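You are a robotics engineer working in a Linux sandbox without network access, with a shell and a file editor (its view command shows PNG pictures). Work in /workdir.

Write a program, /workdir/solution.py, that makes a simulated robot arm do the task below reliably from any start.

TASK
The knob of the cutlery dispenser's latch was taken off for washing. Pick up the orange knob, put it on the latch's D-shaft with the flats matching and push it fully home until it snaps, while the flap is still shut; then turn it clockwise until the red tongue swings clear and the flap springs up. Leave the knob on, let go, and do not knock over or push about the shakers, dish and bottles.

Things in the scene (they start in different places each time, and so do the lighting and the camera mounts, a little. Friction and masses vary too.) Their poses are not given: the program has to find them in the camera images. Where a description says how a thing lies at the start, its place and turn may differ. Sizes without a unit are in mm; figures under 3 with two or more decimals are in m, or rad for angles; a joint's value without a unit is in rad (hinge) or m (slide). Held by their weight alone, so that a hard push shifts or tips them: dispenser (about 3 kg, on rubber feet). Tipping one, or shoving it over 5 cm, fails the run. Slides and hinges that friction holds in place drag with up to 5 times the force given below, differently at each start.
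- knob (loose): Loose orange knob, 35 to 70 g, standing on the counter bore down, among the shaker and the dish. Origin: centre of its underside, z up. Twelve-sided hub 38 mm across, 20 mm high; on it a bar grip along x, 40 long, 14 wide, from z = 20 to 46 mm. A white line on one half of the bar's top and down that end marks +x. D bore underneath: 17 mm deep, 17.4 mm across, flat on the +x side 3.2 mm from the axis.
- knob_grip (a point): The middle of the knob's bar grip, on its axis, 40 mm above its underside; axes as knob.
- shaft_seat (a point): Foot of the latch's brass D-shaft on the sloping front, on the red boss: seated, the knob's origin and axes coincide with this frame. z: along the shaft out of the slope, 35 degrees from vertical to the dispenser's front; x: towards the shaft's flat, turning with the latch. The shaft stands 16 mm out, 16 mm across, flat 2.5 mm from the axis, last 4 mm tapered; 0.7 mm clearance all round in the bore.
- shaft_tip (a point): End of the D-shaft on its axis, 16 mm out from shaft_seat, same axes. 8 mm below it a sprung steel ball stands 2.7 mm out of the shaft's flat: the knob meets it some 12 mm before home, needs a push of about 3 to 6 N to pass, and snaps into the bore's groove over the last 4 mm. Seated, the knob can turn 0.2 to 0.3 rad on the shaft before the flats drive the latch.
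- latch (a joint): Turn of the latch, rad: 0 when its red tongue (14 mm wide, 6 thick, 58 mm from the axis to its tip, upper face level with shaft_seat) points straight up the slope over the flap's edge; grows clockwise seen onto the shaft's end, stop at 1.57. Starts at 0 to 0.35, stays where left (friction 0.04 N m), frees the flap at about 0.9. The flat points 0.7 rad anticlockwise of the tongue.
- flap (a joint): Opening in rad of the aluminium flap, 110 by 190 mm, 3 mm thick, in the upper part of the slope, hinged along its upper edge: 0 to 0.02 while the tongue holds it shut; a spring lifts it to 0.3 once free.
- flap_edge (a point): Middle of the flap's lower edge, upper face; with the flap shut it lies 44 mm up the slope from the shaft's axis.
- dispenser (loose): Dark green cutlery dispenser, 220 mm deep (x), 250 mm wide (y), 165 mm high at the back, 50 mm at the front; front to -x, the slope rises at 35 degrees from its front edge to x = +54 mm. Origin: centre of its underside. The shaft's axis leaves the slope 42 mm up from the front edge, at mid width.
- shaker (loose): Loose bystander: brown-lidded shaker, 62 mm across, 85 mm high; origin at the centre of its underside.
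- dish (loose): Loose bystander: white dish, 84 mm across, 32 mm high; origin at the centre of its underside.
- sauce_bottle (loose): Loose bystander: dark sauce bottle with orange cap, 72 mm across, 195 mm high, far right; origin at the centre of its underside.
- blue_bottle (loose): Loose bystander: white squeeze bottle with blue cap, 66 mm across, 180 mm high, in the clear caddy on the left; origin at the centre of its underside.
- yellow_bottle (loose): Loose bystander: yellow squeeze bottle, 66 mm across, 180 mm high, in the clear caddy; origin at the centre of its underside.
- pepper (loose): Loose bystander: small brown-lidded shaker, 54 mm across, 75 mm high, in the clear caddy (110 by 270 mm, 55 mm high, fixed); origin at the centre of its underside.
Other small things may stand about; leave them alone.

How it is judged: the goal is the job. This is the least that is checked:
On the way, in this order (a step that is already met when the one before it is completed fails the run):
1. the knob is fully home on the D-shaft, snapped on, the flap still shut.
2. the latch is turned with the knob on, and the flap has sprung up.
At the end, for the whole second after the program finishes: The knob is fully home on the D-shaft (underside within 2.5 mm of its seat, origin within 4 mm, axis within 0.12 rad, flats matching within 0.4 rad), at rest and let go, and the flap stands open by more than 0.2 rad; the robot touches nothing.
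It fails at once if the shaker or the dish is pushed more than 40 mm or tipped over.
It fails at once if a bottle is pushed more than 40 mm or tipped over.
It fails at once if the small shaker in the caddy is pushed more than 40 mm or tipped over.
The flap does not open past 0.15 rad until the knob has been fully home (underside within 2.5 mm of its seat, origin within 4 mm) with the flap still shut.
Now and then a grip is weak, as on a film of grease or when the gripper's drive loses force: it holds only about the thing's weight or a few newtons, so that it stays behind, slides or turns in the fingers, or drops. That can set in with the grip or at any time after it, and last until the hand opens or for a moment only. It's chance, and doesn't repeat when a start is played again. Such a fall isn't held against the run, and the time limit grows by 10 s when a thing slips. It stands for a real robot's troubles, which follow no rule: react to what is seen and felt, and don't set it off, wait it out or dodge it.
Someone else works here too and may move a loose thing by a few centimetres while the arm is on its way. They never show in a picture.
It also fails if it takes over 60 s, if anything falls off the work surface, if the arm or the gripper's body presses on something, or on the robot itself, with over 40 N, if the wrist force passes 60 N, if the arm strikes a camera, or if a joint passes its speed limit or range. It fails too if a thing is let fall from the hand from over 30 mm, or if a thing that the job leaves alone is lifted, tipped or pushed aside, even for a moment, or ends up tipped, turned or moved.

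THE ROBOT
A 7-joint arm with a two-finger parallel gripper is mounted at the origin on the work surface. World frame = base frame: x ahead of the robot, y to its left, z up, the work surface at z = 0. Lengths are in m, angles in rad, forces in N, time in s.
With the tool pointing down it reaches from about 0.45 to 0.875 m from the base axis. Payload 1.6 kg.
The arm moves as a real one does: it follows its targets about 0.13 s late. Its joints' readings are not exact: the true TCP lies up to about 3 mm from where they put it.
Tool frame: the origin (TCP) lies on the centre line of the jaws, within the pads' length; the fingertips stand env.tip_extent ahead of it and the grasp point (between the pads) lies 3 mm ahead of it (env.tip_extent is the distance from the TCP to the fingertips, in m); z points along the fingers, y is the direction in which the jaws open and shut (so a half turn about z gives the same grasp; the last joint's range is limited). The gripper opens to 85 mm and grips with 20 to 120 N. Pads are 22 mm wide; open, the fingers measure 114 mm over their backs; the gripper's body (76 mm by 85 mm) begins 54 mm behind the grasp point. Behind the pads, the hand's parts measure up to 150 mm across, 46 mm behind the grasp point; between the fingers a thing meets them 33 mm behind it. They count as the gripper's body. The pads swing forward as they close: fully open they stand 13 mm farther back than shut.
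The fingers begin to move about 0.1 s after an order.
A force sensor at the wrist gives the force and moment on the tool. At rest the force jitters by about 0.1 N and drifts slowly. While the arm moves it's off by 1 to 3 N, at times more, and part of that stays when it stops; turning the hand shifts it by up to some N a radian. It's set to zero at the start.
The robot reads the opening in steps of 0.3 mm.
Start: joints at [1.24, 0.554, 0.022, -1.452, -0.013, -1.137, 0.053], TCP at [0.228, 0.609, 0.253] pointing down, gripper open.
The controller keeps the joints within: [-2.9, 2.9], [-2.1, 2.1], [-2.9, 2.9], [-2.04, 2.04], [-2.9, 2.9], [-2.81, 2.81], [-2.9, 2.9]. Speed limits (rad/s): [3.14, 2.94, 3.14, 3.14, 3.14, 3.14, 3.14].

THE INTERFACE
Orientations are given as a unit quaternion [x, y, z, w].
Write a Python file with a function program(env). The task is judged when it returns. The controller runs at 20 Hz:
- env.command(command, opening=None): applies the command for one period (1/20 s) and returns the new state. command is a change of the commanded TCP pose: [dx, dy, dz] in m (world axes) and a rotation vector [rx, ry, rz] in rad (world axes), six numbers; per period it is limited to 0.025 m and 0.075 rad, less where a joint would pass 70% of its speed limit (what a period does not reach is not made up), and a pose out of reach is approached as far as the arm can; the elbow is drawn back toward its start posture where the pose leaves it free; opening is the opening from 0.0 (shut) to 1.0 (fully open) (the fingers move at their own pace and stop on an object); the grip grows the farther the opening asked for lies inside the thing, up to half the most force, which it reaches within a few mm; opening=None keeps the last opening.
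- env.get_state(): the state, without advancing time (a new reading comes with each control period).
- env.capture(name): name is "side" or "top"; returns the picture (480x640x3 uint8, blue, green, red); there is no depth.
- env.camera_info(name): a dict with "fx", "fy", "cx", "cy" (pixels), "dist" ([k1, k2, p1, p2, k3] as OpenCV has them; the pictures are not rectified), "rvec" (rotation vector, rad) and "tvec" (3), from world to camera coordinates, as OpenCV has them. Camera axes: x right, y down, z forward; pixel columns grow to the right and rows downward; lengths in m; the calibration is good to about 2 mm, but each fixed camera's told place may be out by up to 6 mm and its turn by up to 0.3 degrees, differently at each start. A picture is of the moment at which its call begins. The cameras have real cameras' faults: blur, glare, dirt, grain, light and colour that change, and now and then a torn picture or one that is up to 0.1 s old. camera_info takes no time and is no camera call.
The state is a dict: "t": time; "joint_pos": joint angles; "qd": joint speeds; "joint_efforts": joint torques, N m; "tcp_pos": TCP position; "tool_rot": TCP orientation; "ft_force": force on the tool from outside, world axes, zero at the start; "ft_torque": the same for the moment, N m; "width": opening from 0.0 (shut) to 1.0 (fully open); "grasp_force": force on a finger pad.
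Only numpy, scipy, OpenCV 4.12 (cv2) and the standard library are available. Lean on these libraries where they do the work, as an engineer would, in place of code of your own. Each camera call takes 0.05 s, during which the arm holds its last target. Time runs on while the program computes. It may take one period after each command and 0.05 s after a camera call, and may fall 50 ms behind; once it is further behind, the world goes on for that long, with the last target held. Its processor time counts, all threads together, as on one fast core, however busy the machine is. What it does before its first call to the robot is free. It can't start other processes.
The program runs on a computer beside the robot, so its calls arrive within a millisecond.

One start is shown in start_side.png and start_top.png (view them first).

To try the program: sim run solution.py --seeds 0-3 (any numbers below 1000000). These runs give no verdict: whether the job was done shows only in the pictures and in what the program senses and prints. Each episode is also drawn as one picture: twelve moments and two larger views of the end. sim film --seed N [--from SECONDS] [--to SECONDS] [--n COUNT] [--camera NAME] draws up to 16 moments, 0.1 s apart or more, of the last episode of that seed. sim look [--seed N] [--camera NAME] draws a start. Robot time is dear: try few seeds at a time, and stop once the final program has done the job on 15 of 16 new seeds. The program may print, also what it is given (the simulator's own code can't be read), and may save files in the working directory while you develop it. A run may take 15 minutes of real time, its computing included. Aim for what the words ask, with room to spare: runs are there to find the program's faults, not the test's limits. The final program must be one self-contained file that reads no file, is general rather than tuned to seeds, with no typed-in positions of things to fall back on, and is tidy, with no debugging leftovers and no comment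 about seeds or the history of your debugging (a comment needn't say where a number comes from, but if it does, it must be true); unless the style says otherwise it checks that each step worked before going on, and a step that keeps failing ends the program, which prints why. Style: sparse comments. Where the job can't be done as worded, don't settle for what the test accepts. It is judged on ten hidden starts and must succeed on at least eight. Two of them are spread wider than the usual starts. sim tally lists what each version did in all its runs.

```bash
cd /workdir; ls -la; sim --help; nproc; python3 -c "import cv2,scipy;print(cv2.__version__,scipy.__version__)"
```

View /workdir/start_side.png

View /workdir/start_top.png

```text
total 712
drwxr-xr-x  3 agent agent   4096 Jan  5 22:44 .
drwxr-xr-x 23 root  root    4096 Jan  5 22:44 ..
drwxr-xr-x  2 agent agent   4096 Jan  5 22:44 pics
-rw-r--r--  1 agent agent 430120 Jan  1  1970 start_side.png
-rw-r--r--  1 agent agent 280382 Jan  1  1970 start_top.png
usage: sim [-h] {run,look,film,tally} ...

positional arguments:
  {run,look,film,tally}

options:
  -h, --help            show this help message and exit
4
4.12.0 1.16.1
```

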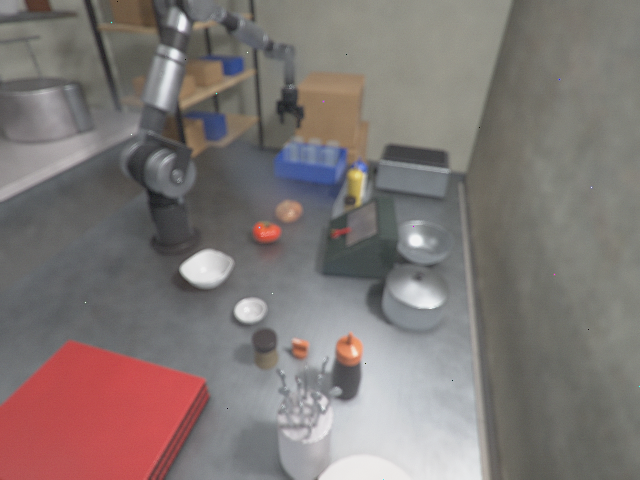

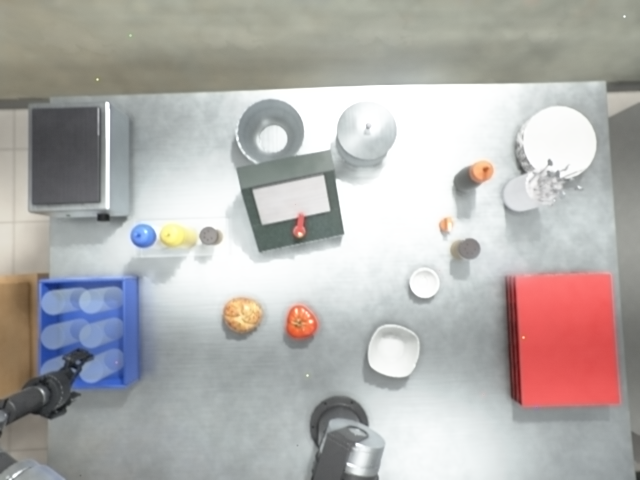

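```bash
cd /workdir; for c in run look film tally; do sim $c --help; done; ls pics; sim look --seed 1; ls pics .
```

```bash
cd /workdir; cat > z.py <<E
import cv2,numpy as np
t=cv2.imread('start_top.png');s=cv2.imread('start_side.png')
f=lambda im,x,y,r:cv2.resize(im[y-r:y+r,x-r:x+r],(560,560),interpolation=cv2.INTER_CUBIC)
cv2.imwrite('z.png',np.vstack([np.hstack([f(t,292,205,70),f(t,447,226,20),f(t,300,226,20)]),np.hstack([f(s,360,235,60),f(s,300,348,20),f(s,340,233,20)])]))
E
python3 z.py
```

View /workdir/z.png

```text
usage: sim run [-h] [--seeds SEEDS] [--film] program

positional arguments:
  program

options:
  -h, --help     show this help message and exit
  --seeds SEEDS
  --film
usage: sim look [-h] [--seed SEED] [--camera CAMERA]

options:
  -h, --help       show this help message and exit
  --seed SEED
  --camera CAMERA
usage: sim film [-h] [--seed SEED] [--from START] [--to STOP] [--n N]
                [--camera CAMERA]

options:
  -h, --help       show this help message and exit
  --seed SEED
  --from START
  --to STOP
  --n N
  --camera CAMERA
usage: sim tally [-h] [program]

positional arguments:
  program

options:
  -h, --help  show this help message and exit
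picture: /workdir/pics/look_1.png
.:
pics
start_side.png
start_top.png

pics:
look_1.png
```

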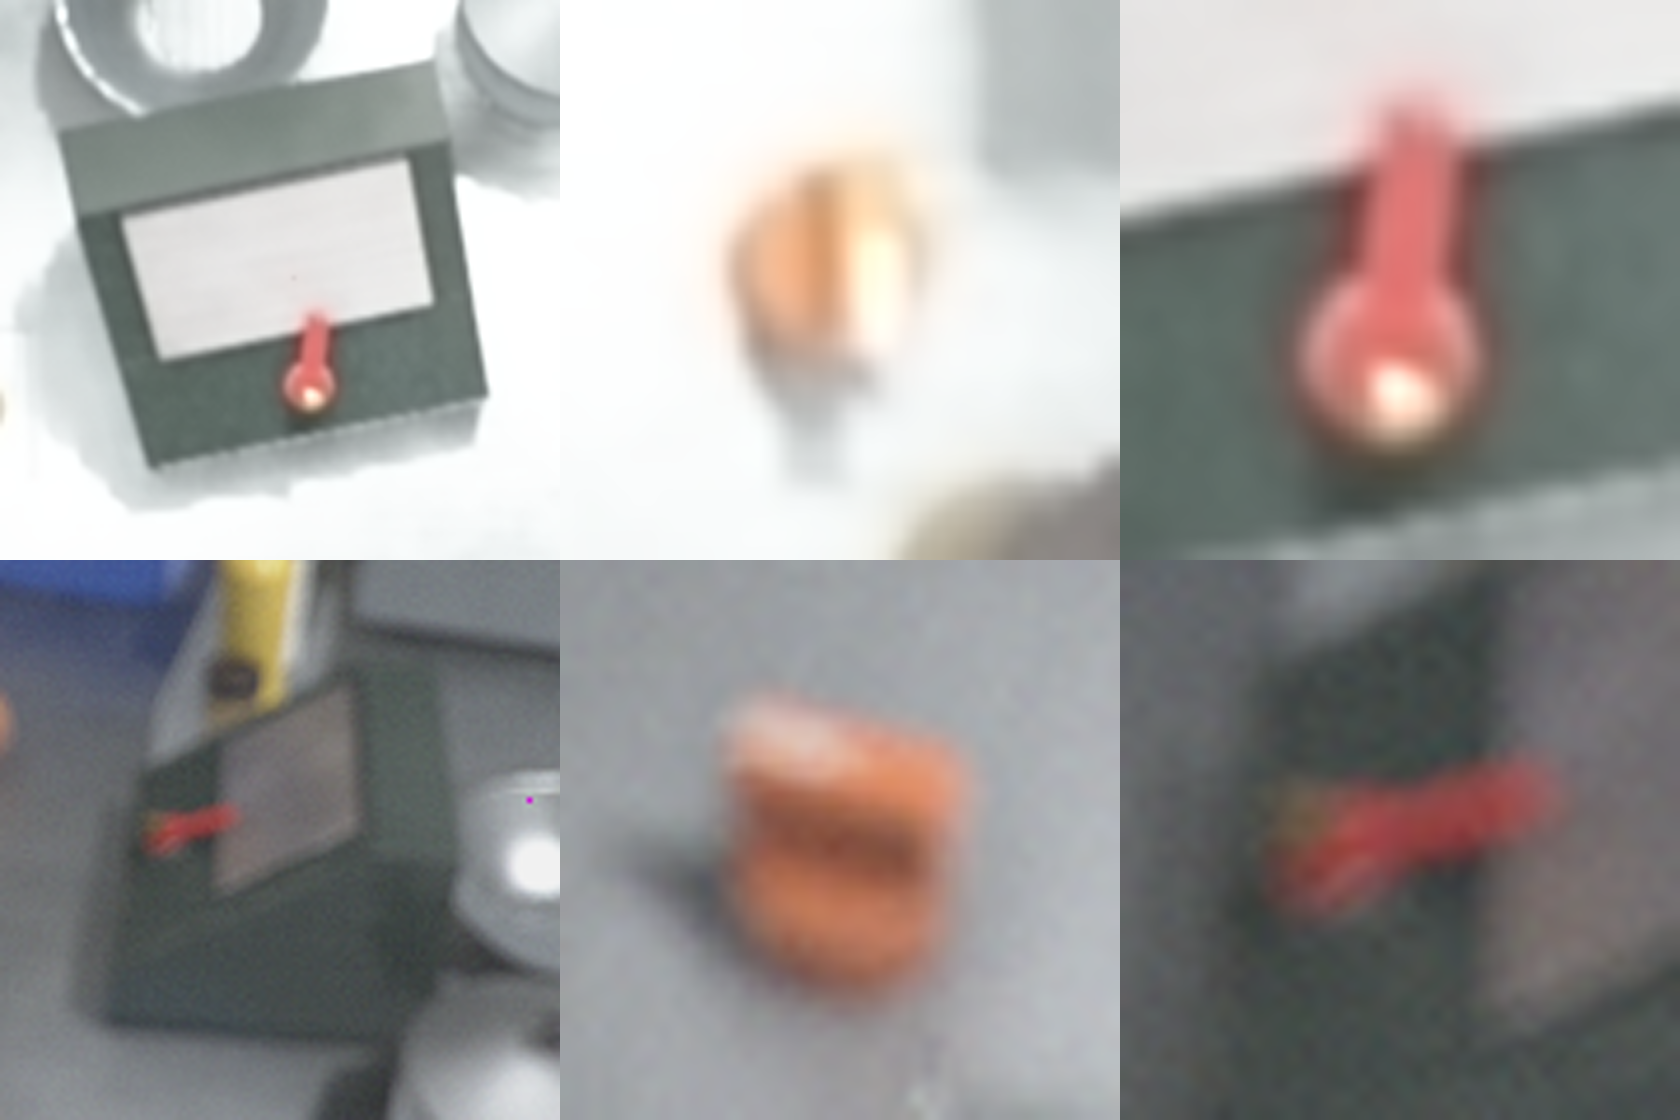

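```bash
cd /workdir; time sim look --seed 2 --camera top; sim look --seed 2 --camera side; ls pics; python3 -c "
import cv2,glob
for f in glob.glob('pics/*'):print(f,cv2.imread(f).shape)"
```

View /workdir/pics/look_1.png

```text
picture: /workdir/pics/look_2.png
picture: /workdir/pics/look_3.png
look_1.png
look_2.png
look_3.png
pics/look_3.png (480, 640, 3)
pics/look_1.png (480, 640, 3)
pics/look_2.png (480, 640, 3)

real	0m3.158s
user	0m0.026s
sys	0m0.008s
```

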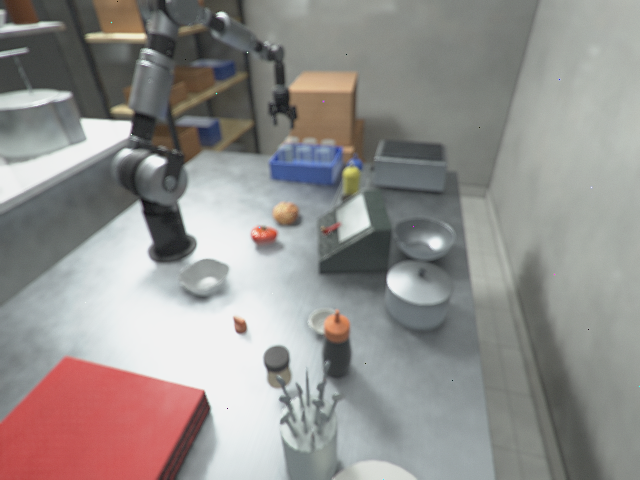

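```bash
cd /workdir; mkdir -p data; cat > cap.py <<E
import pickle,time,glob
def program(env):
    d={n:dict(info=env.camera_info(n),im=[]) for n in('top','side')}
    for i in range(6):
        for n in d: d[n]['im'].append(env.capture(n))
    k=time.time_ns()
    pickle.dump(d,open(f'data/s{k}.pkl','wb'))
    print(k,env.tip_extent,env.get_state(),[d[n]['info'] for n in d],[a for a in dir(env) if a[0]!='_'])
E
time sim run cap.py --seeds 0-1; ls data pics
```

```text
seed 0: ran (1.9 s)
  peaks (forces smoothed over 0.04 s; joint_speed as a share of its limit): {'wrist_N': 0.06, 'joint_speed': 0.0}
  printed:
    1799214937740449831 0.022 {'t': 0.6, 'joint_pos': array([ 1.24020201,  0.55371526,  0.02246297, -1.45253095, -0.01292587,
           -1.13656761,  0.05279743]), 'qd': array([ 1.07689526e-05,  4.07838926e-04, -3.98014225e-04, -2.46913305e-03,
           -1.21076147e-03,  4.47969248e-04, -2.24553086e-04]), 'joint_efforts': array([-1.08269874e-02, -4.57507262e+01, -1.65797932e+00,  1.26579699e+01,
           -5.29216839e-01, -2.31939286e-02,  2.96102666e-03]), 'tcp_pos': array([0.22803444, 0.60818895, 0.25286763]), 'tool_rot': array([ 8.21893020e-01,  5.69641617e-01, -4.53280166e-04,  2.93249044e-04]), 'ft_force': array([-0.02726778, -0.18435816,  0.01678475]), 'ft_torque': array([ 0.00267073, -0.00634252, -0.00322815]), 'grasp_force': 0.0, 'width': 1.001030444964871} [{'fx': 425.72, 'fy': 425.72, 'cx': 319.5, 'cy': 239.5, 'dist': array([-0.05,  0.06,  0.  ,  0.  ,  0.  ]), 'rvec': array([ 2.17828385, -2.19419549,  0.08055964]), 'tvec': array([0.02897289, 0.54169069, 1.22092134])}, {'fx': 366.73, 'fy': 366.79, 'cx': 320.78, 'cy': 231.74, 'dist': array([-3.283e-02,  3.659e-02, -2.300e-04,  3.000e-05, -1.260e-02]), 'rvec': array([ 2.14613414,  0.28875904, -0.1420544 ]), 'tvec': array([-0.52539983,  0.03249895,  1.29469006])}] ['PlanningError', 'camera_info', 'capture', 'command', 'get_state', 'tip_extent']
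seed 1: ran (1.9 s)
  peaks (forces smoothed over 0.04 s; joint_speed as a share of its limit): {'wrist_N': 0.06, 'joint_speed': 0.0}
  printed:
    1799214936832682205 0.022 {'t': 0.6, 'joint_pos': array([ 1.24019824,  0.55371272,  0.02246571, -1.4525327 , -0.01292678,
           -1.13656707,  0.05279866]), 'qd': array([-2.03830366e-04,  4.05997371e-04, -9.36423578e-05, -1.16943297e-04,
           -4.98241185e-04,  5.99101556e-04, -5.11038888e-04]), 'joint_efforts': array([ 3.73214396e-03, -4.57513154e+01, -1.65162314e+00,  1.26524855e+01,
           -5.21107619e-01, -1.97594324e-02, -1.11739641e-02]), 'tcp_pos': array([0.22803538, 0.60818821, 0.25286852]), 'tool_rot': array([ 8.21893666e-01,  5.69640687e-01, -4.52906345e-04,  2.92606049e-04]), 'ft_force': array([-0.00302738, -0.10607073,  0.06367639]), 'ft_torque': array([ 0.00828012, -0.00357333, -0.0077165 ]), 'grasp_force': 0.0, 'width': 1.001030444964871} [{'fx': 425.72, 'fy': 425.72, 'cx': 319.5, 'cy': 239.5, 'dist': array([-0.05,  0.06,  0.  ,  0.  ,  0.  ]), 'rvec': array([ 2.15707518, -2.2011737 ,  0.0867846 ]), 'tvec': array([0.05067054, 0.53727148, 1.23781436])}, {'fx': 366.73, 'fy': 366.79, 'cx': 320.78, 'cy': 231.74, 'dist': array([-3.283e-02,  3.659e-02, -2.300e-04,  3.000e-05, -1.260e-02]), 'rvec': array([ 2.16572776,  0.2504999 , -0.16353725]), 'tvec': array([-0.52529735,  0.05473595,  1.29246661])}] ['PlanningError', 'camera_info', 'capture', 'command', 'get_state', 'tip_extent']
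2 run
data:
s1799214936832682205.pkl
s1799214937740449831.pkl

pics:
look_1.png
look_2.png
look_3.png

real	0m7.394s
user	0m0.027s
sys	0m0.004s
```

```bash
cd /workdir; mv data/s1799214937740449831.pkl data/d0.pkl; mv data/s1799214936832682205.pkl data/d1.pkl
sed -i 's/print(k,.*/print("KEY",k)/' cap.py
sim run cap.py --seeds 2-11 > o.txt; awk '/^seed/{s=$2;sub(":","",s)} /KEY/{system("mv data/s"$2".pkl data/d"s".pkl")}' o.txt; ls data
cat > z.py <<E
import cv2,numpy as np,pickle
D=[pickle.load(open(f'data/d{i}.pkl','rb')) for i in range(12)]
for n,(x0,x1,y0,y1) in dict(top=(180,580,90,390),side=(130,490,160,430)).items():
    T=[cv2.resize(d[n]['im'][0][y0:y1,x0:x1],(500,375),interpolation=cv2.INTER_CUBIC) for d in D]
    cv2.imwrite(f'z_{n}.png',np.vstack([np.hstack(T[i:i+4]) for i in(0,4,8)]))
    for d in D[:4]:
        i=d[n]['info'];R=cv2.Rodrigues(i['rvec'])[0];print(n,-R.T@i['tvec'],R[2])
E
python3 z.py
```

View /workdir/z_top.png

View /workdir/z_side.png

```text
d0.pkl
d1.pkl
d10.pkl
d11.pkl
d2.pkl
d3.pkl
d4.pkl
d5.pkl
d6.pkl
d7.pkl
d8.pkl
d9.pkl
top [0.45356919 0.02830453 1.25634031] [ 0.0712123  -0.00264054 -0.99745769]
top [0.43606317 0.03887708 1.27739971] [ 8.10710480e-02  7.23627918e-04 -9.96708062e-01]
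top [0.44749256 0.05583239 1.28270911] [ 0.07658675 -0.02458427 -0.99675979]
top [0.46052228 0.03903413 1.28361945] [ 0.04629762  0.01010378 -0.99887659]
side [ 0.77573417 -0.88561788  0.75315403] [-0.21112194  0.80296063 -0.55738833]
side [ 0.77530087 -0.87128897  0.76757238] [-0.21043     0.79528894 -0.56853736]
side [ 0.77157431 -0.86735773  0.78932902] [-0.1981334   0.78104498 -0.59220934]
side [ 0.75528061 -0.86176353  0.75384958] [-0.2092296   0.79799653 -0.56517653]
```

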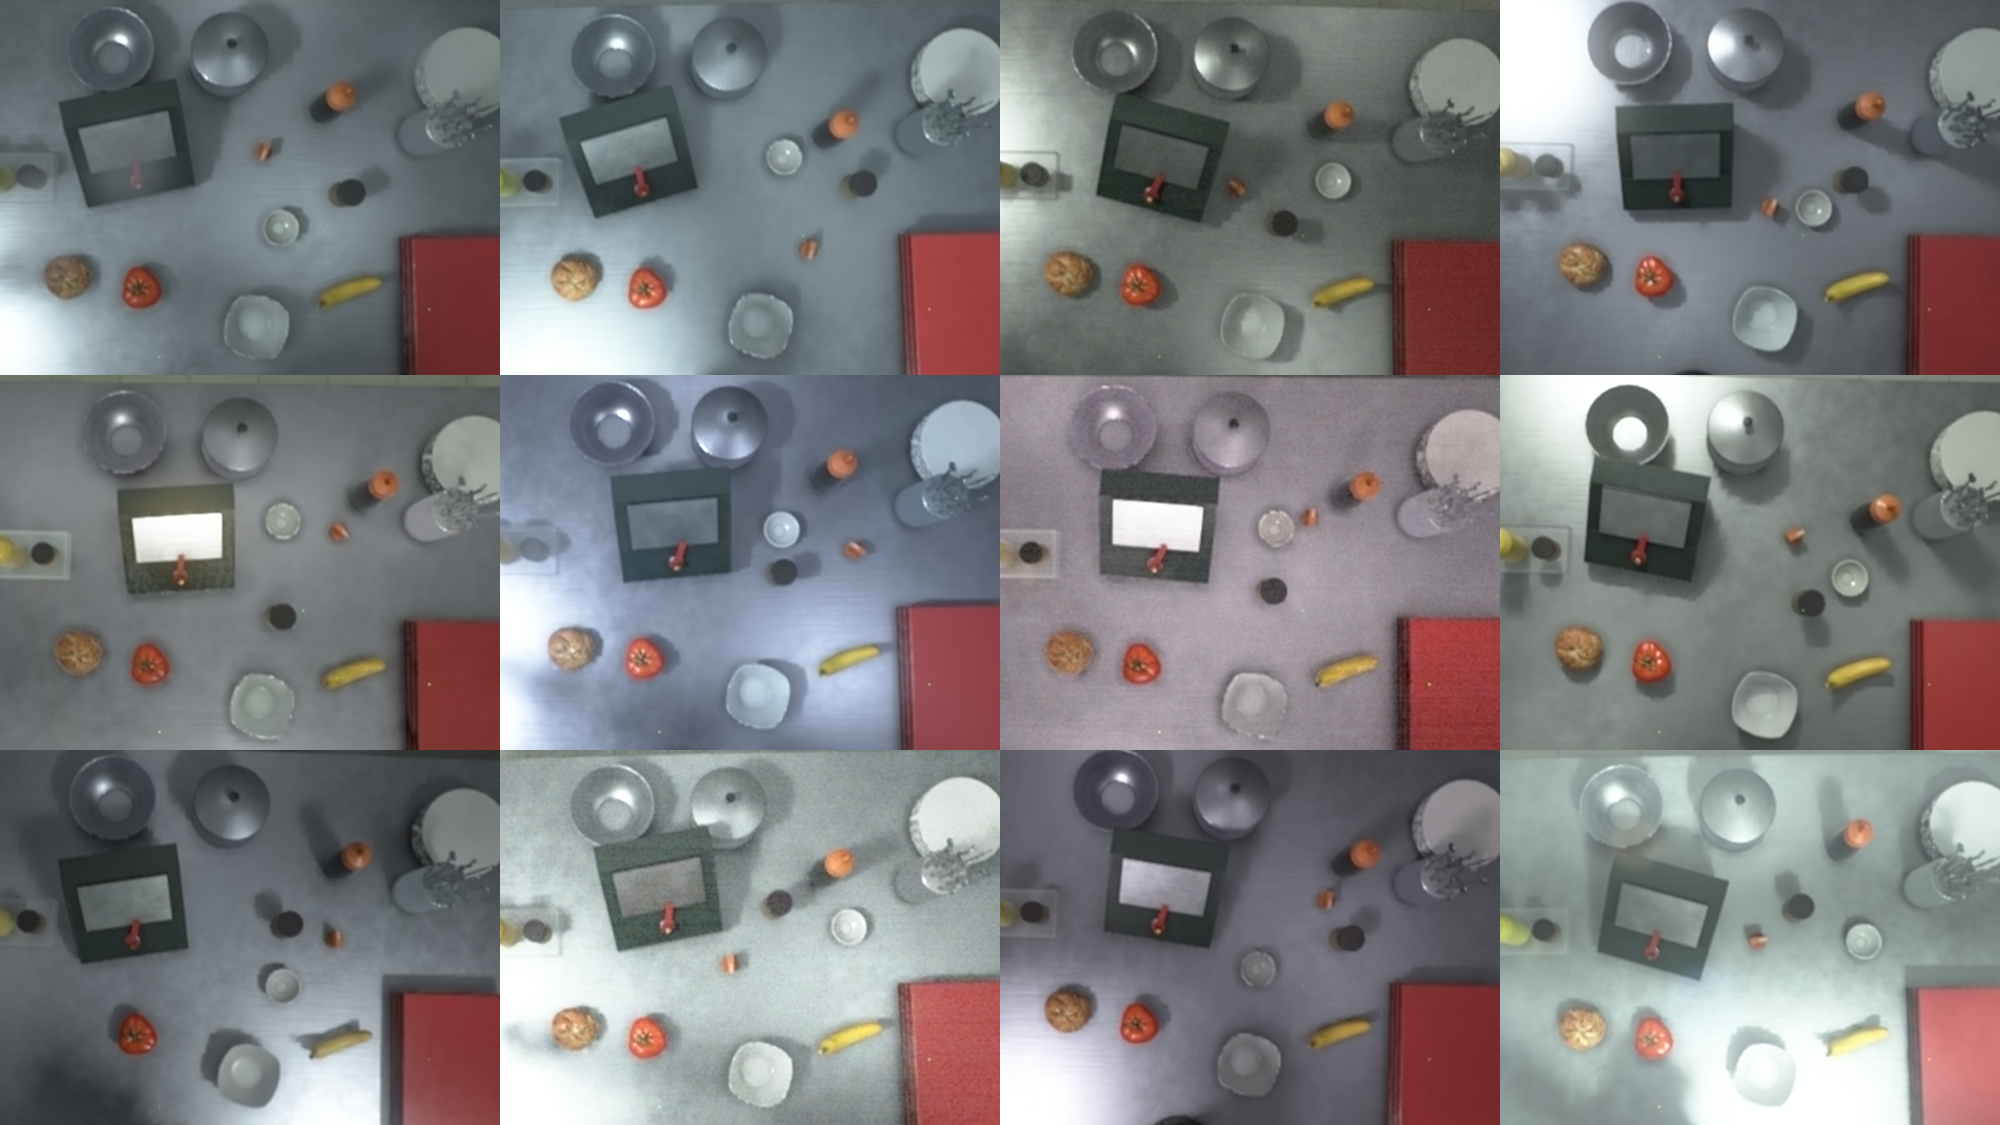

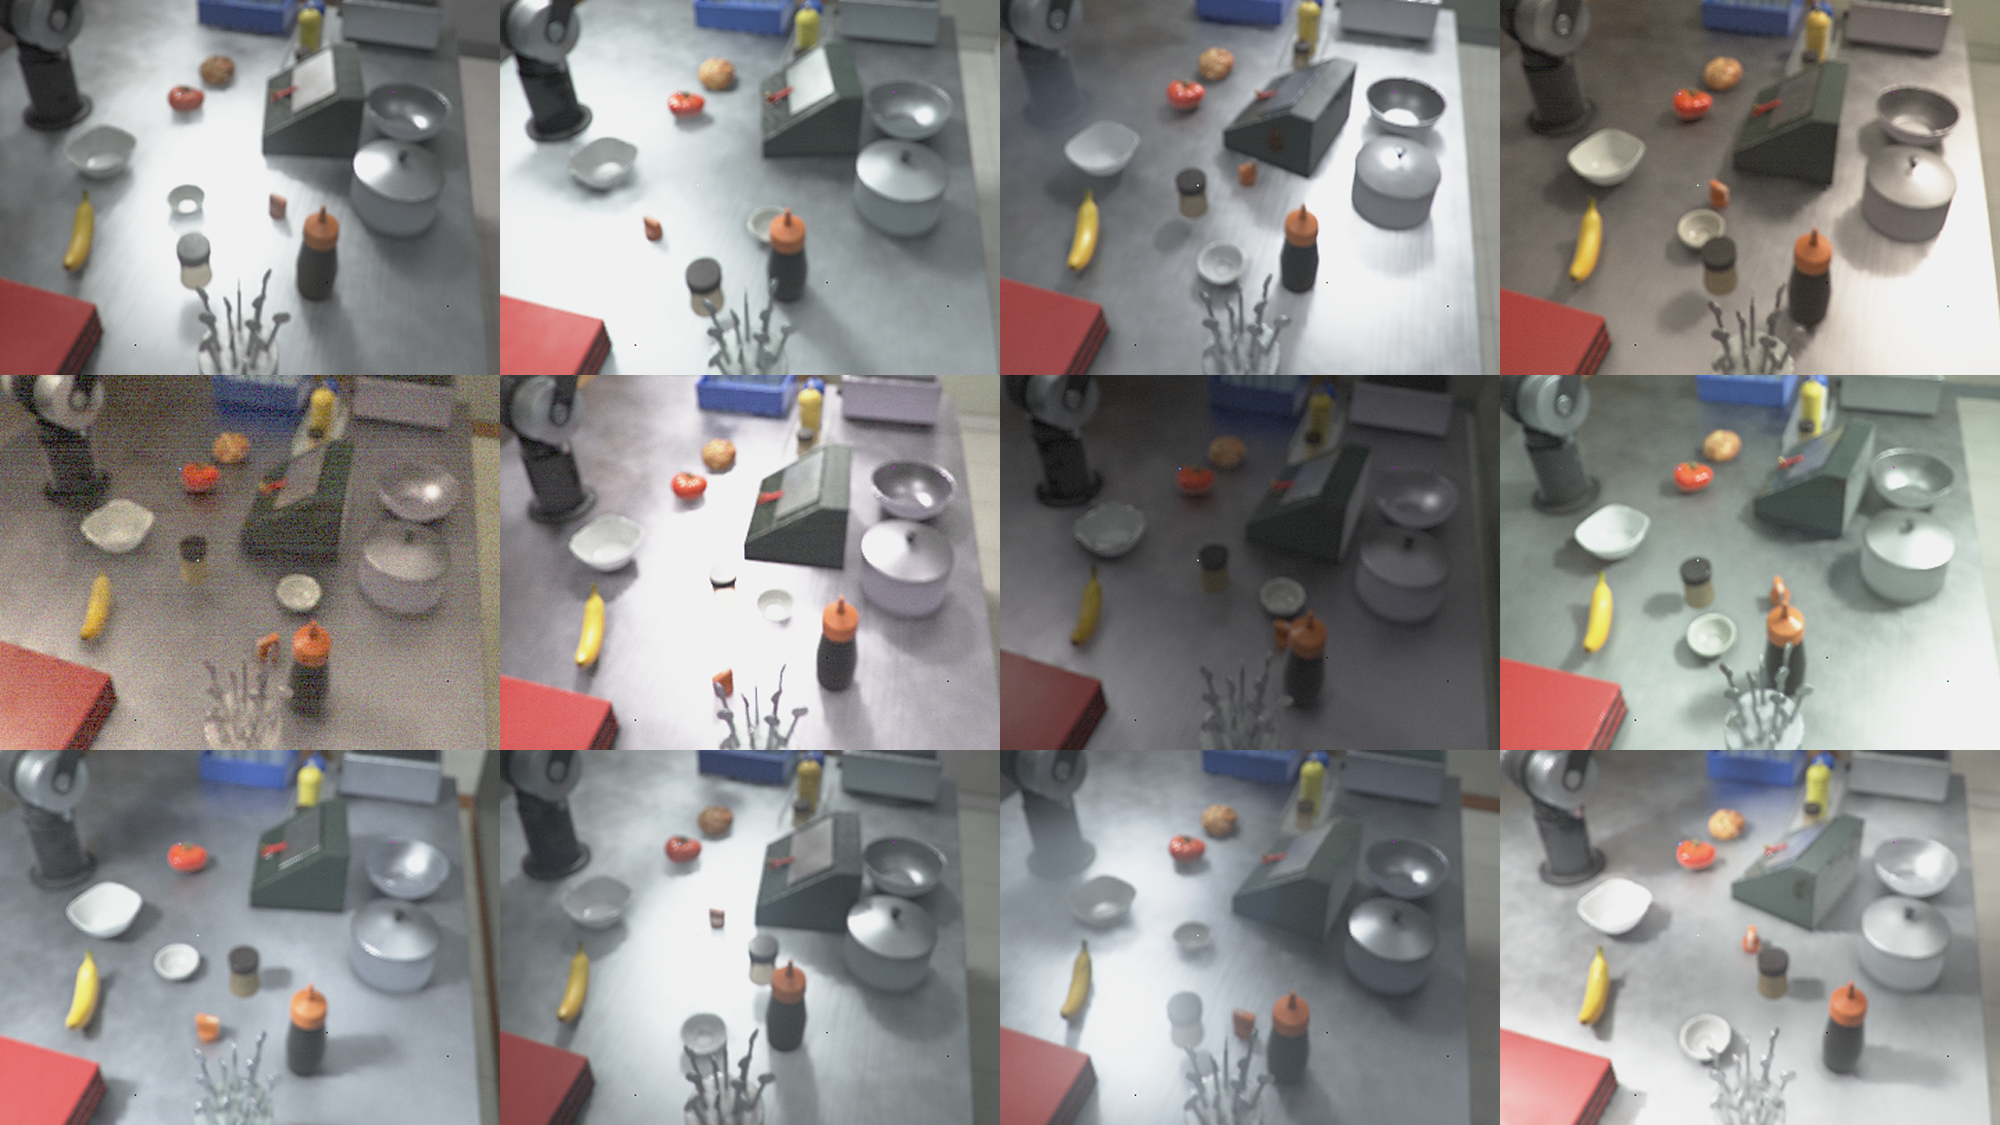

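```bash
cd /workdir; cat > z.py <<E
import cv2,numpy as np,pickle
D=[pickle.load(open(f'data/d{i}.pkl','rb')) for i in range(12)]
P=[(263,151),(809,250),(1236,187),(1770,207),(339,532),(853,549),(1309,518),(1795,536),(333,939),(730,964),(1326,899),(1757,941)]
def K(i):return np.array([[i['fx'],0,i['cx']],[0,i['fy'],i['cy']],[0,0,1]])
T=[]
for d,p in zip(D,P):
    u=np.array([180+p[0]%500*.8,90+p[1]%375*.8]);i=d['top']['info'];R=cv2.Rodrigues(i['rvec'])[0];c=-R.T@i['tvec']
    r=R.T@np.r_[cv2.undistortPoints(u[None,None],K(i),i['dist']).ravel(),1];X=c+r*(.025-c[2])/r[2];print(X)
    row=[]
    for n in d:
        i=d[n]['info'];x,y=cv2.projectPoints(X[None],i['rvec'],i['tvec'],K(i),i['dist'])[0].ravel().round().astype(int)
        m=np.mean(d[n]['im'],0)[y-16:y+16,x-16:x+16];m=m*255/m.max()
        row.append(cv2.resize(m.astype(np.uint8),(320,320),interpolation=cv2.INTER_CUBIC))
    T.append(np.hstack(row))
cv2.imwrite('z.png',np.vstack([np.hstack(T[i:i+3]) for i in(0,3,6,9)]))
for d in D[:6]:
  for n in d: print(n,[ (im.mean().round(1), np.abs(im.astype(float)-d[n]['im'][0]).mean().round(1)) for im in d[n]['im']].__repr__().replace('np.float64',''))
E
python3 z.py
```

View /workdir/z.png

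```text
[ 0.6239857  -0.18255168  0.025     ]
[ 0.38298958 -0.27292939  0.025     ]
[ 0.54626162 -0.1218756   0.025     ]
[ 0.47644929 -0.17532359  0.025     ]
[ 0.61934514 -0.3449218   0.025     ]
[ 0.55276748 -0.3966573   0.025     ]
[ 0.64979119 -0.29444845  0.025     ]
[ 0.60536348 -0.23018103  0.025     ]
[ 0.53972305 -0.36076644  0.025     ]
[ 0.48034476 -0.0974324   0.025     ]
[ 0.61267923 -0.33908253  0.025     ]
[ 0.52547531 -0.14863173  0.025     ]
top [((106.8), (0.0)), ((74.6), (32.2)), ((106.8), (0.5)), ((106.8), (0.5)), ((93.7), (13.1)), ((106.8), (0.5))]
side [((107.3), (0.0)), ((107.3), (1.4)), ((107.6), (1.4)), ((107.2), (1.4)), ((107.2), (1.4)), ((107.3), (1.4))]
top [((120.0), (0.0)), ((123.9), (3.9)), ((120.0), (0.5)), ((120.0), (0.5)), ((117.2), (2.8)), ((120.0), (0.5))]
side [((144.5), (0.0)), ((144.1), (2.5)), ((143.6), (3.6)), ((143.8), (3.9)), ((144.1), (3.0)), ((144.5), (1.5))]
top [((99.5), (0.0)), ((89.7), (9.8)), ((95.2), (4.8)), ((94.6), (5.4)), ((94.1), (5.6)), ((94.6), (5.1))]
side [((113.6), (0.0)), ((113.9), (1.4)), ((113.7), (1.4)), ((113.8), (1.4)), ((113.9), (1.4)), ((113.8), (1.4))]
top [((104.3), (0.0)), ((101.8), (2.5)), ((104.4), (0.8)), ((104.4), (0.8)), ((104.5), (0.8)), ((106.8), (2.6))]
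side [((118.7), (0.0)), ((118.6), (2.1)), ((118.9), (2.1)), ((118.8), (2.1)), ((118.8), (2.1)), ((118.9), (2.1))]
top [((103.8), (0.0)), ((105.1), (3.6)), ((132.0), (28.1)), ((98.1), (7.0)), ((102.1), (4.5)), ((103.3), (1.3))]
side [((115.3), (0.0)), ((114.6), (13.1)), ((114.1), (13.4)), ((114.8), (13.5)), ((115.1), (13.2)), ((115.3), (13.1))]
top [((128.1), (0.0)), ((128.1), (0.5)), ((128.1), (0.5)), ((140.5), (12.4)), ((122.4), (5.7)), ((105.2), (22.9))]
side [((153.2), (0.0)), ((153.2), (3.0)), ((153.5), (3.0)), ((153.3), (3.0)), ((153.2), (3.0)), ((153.3), (3.0))]
```

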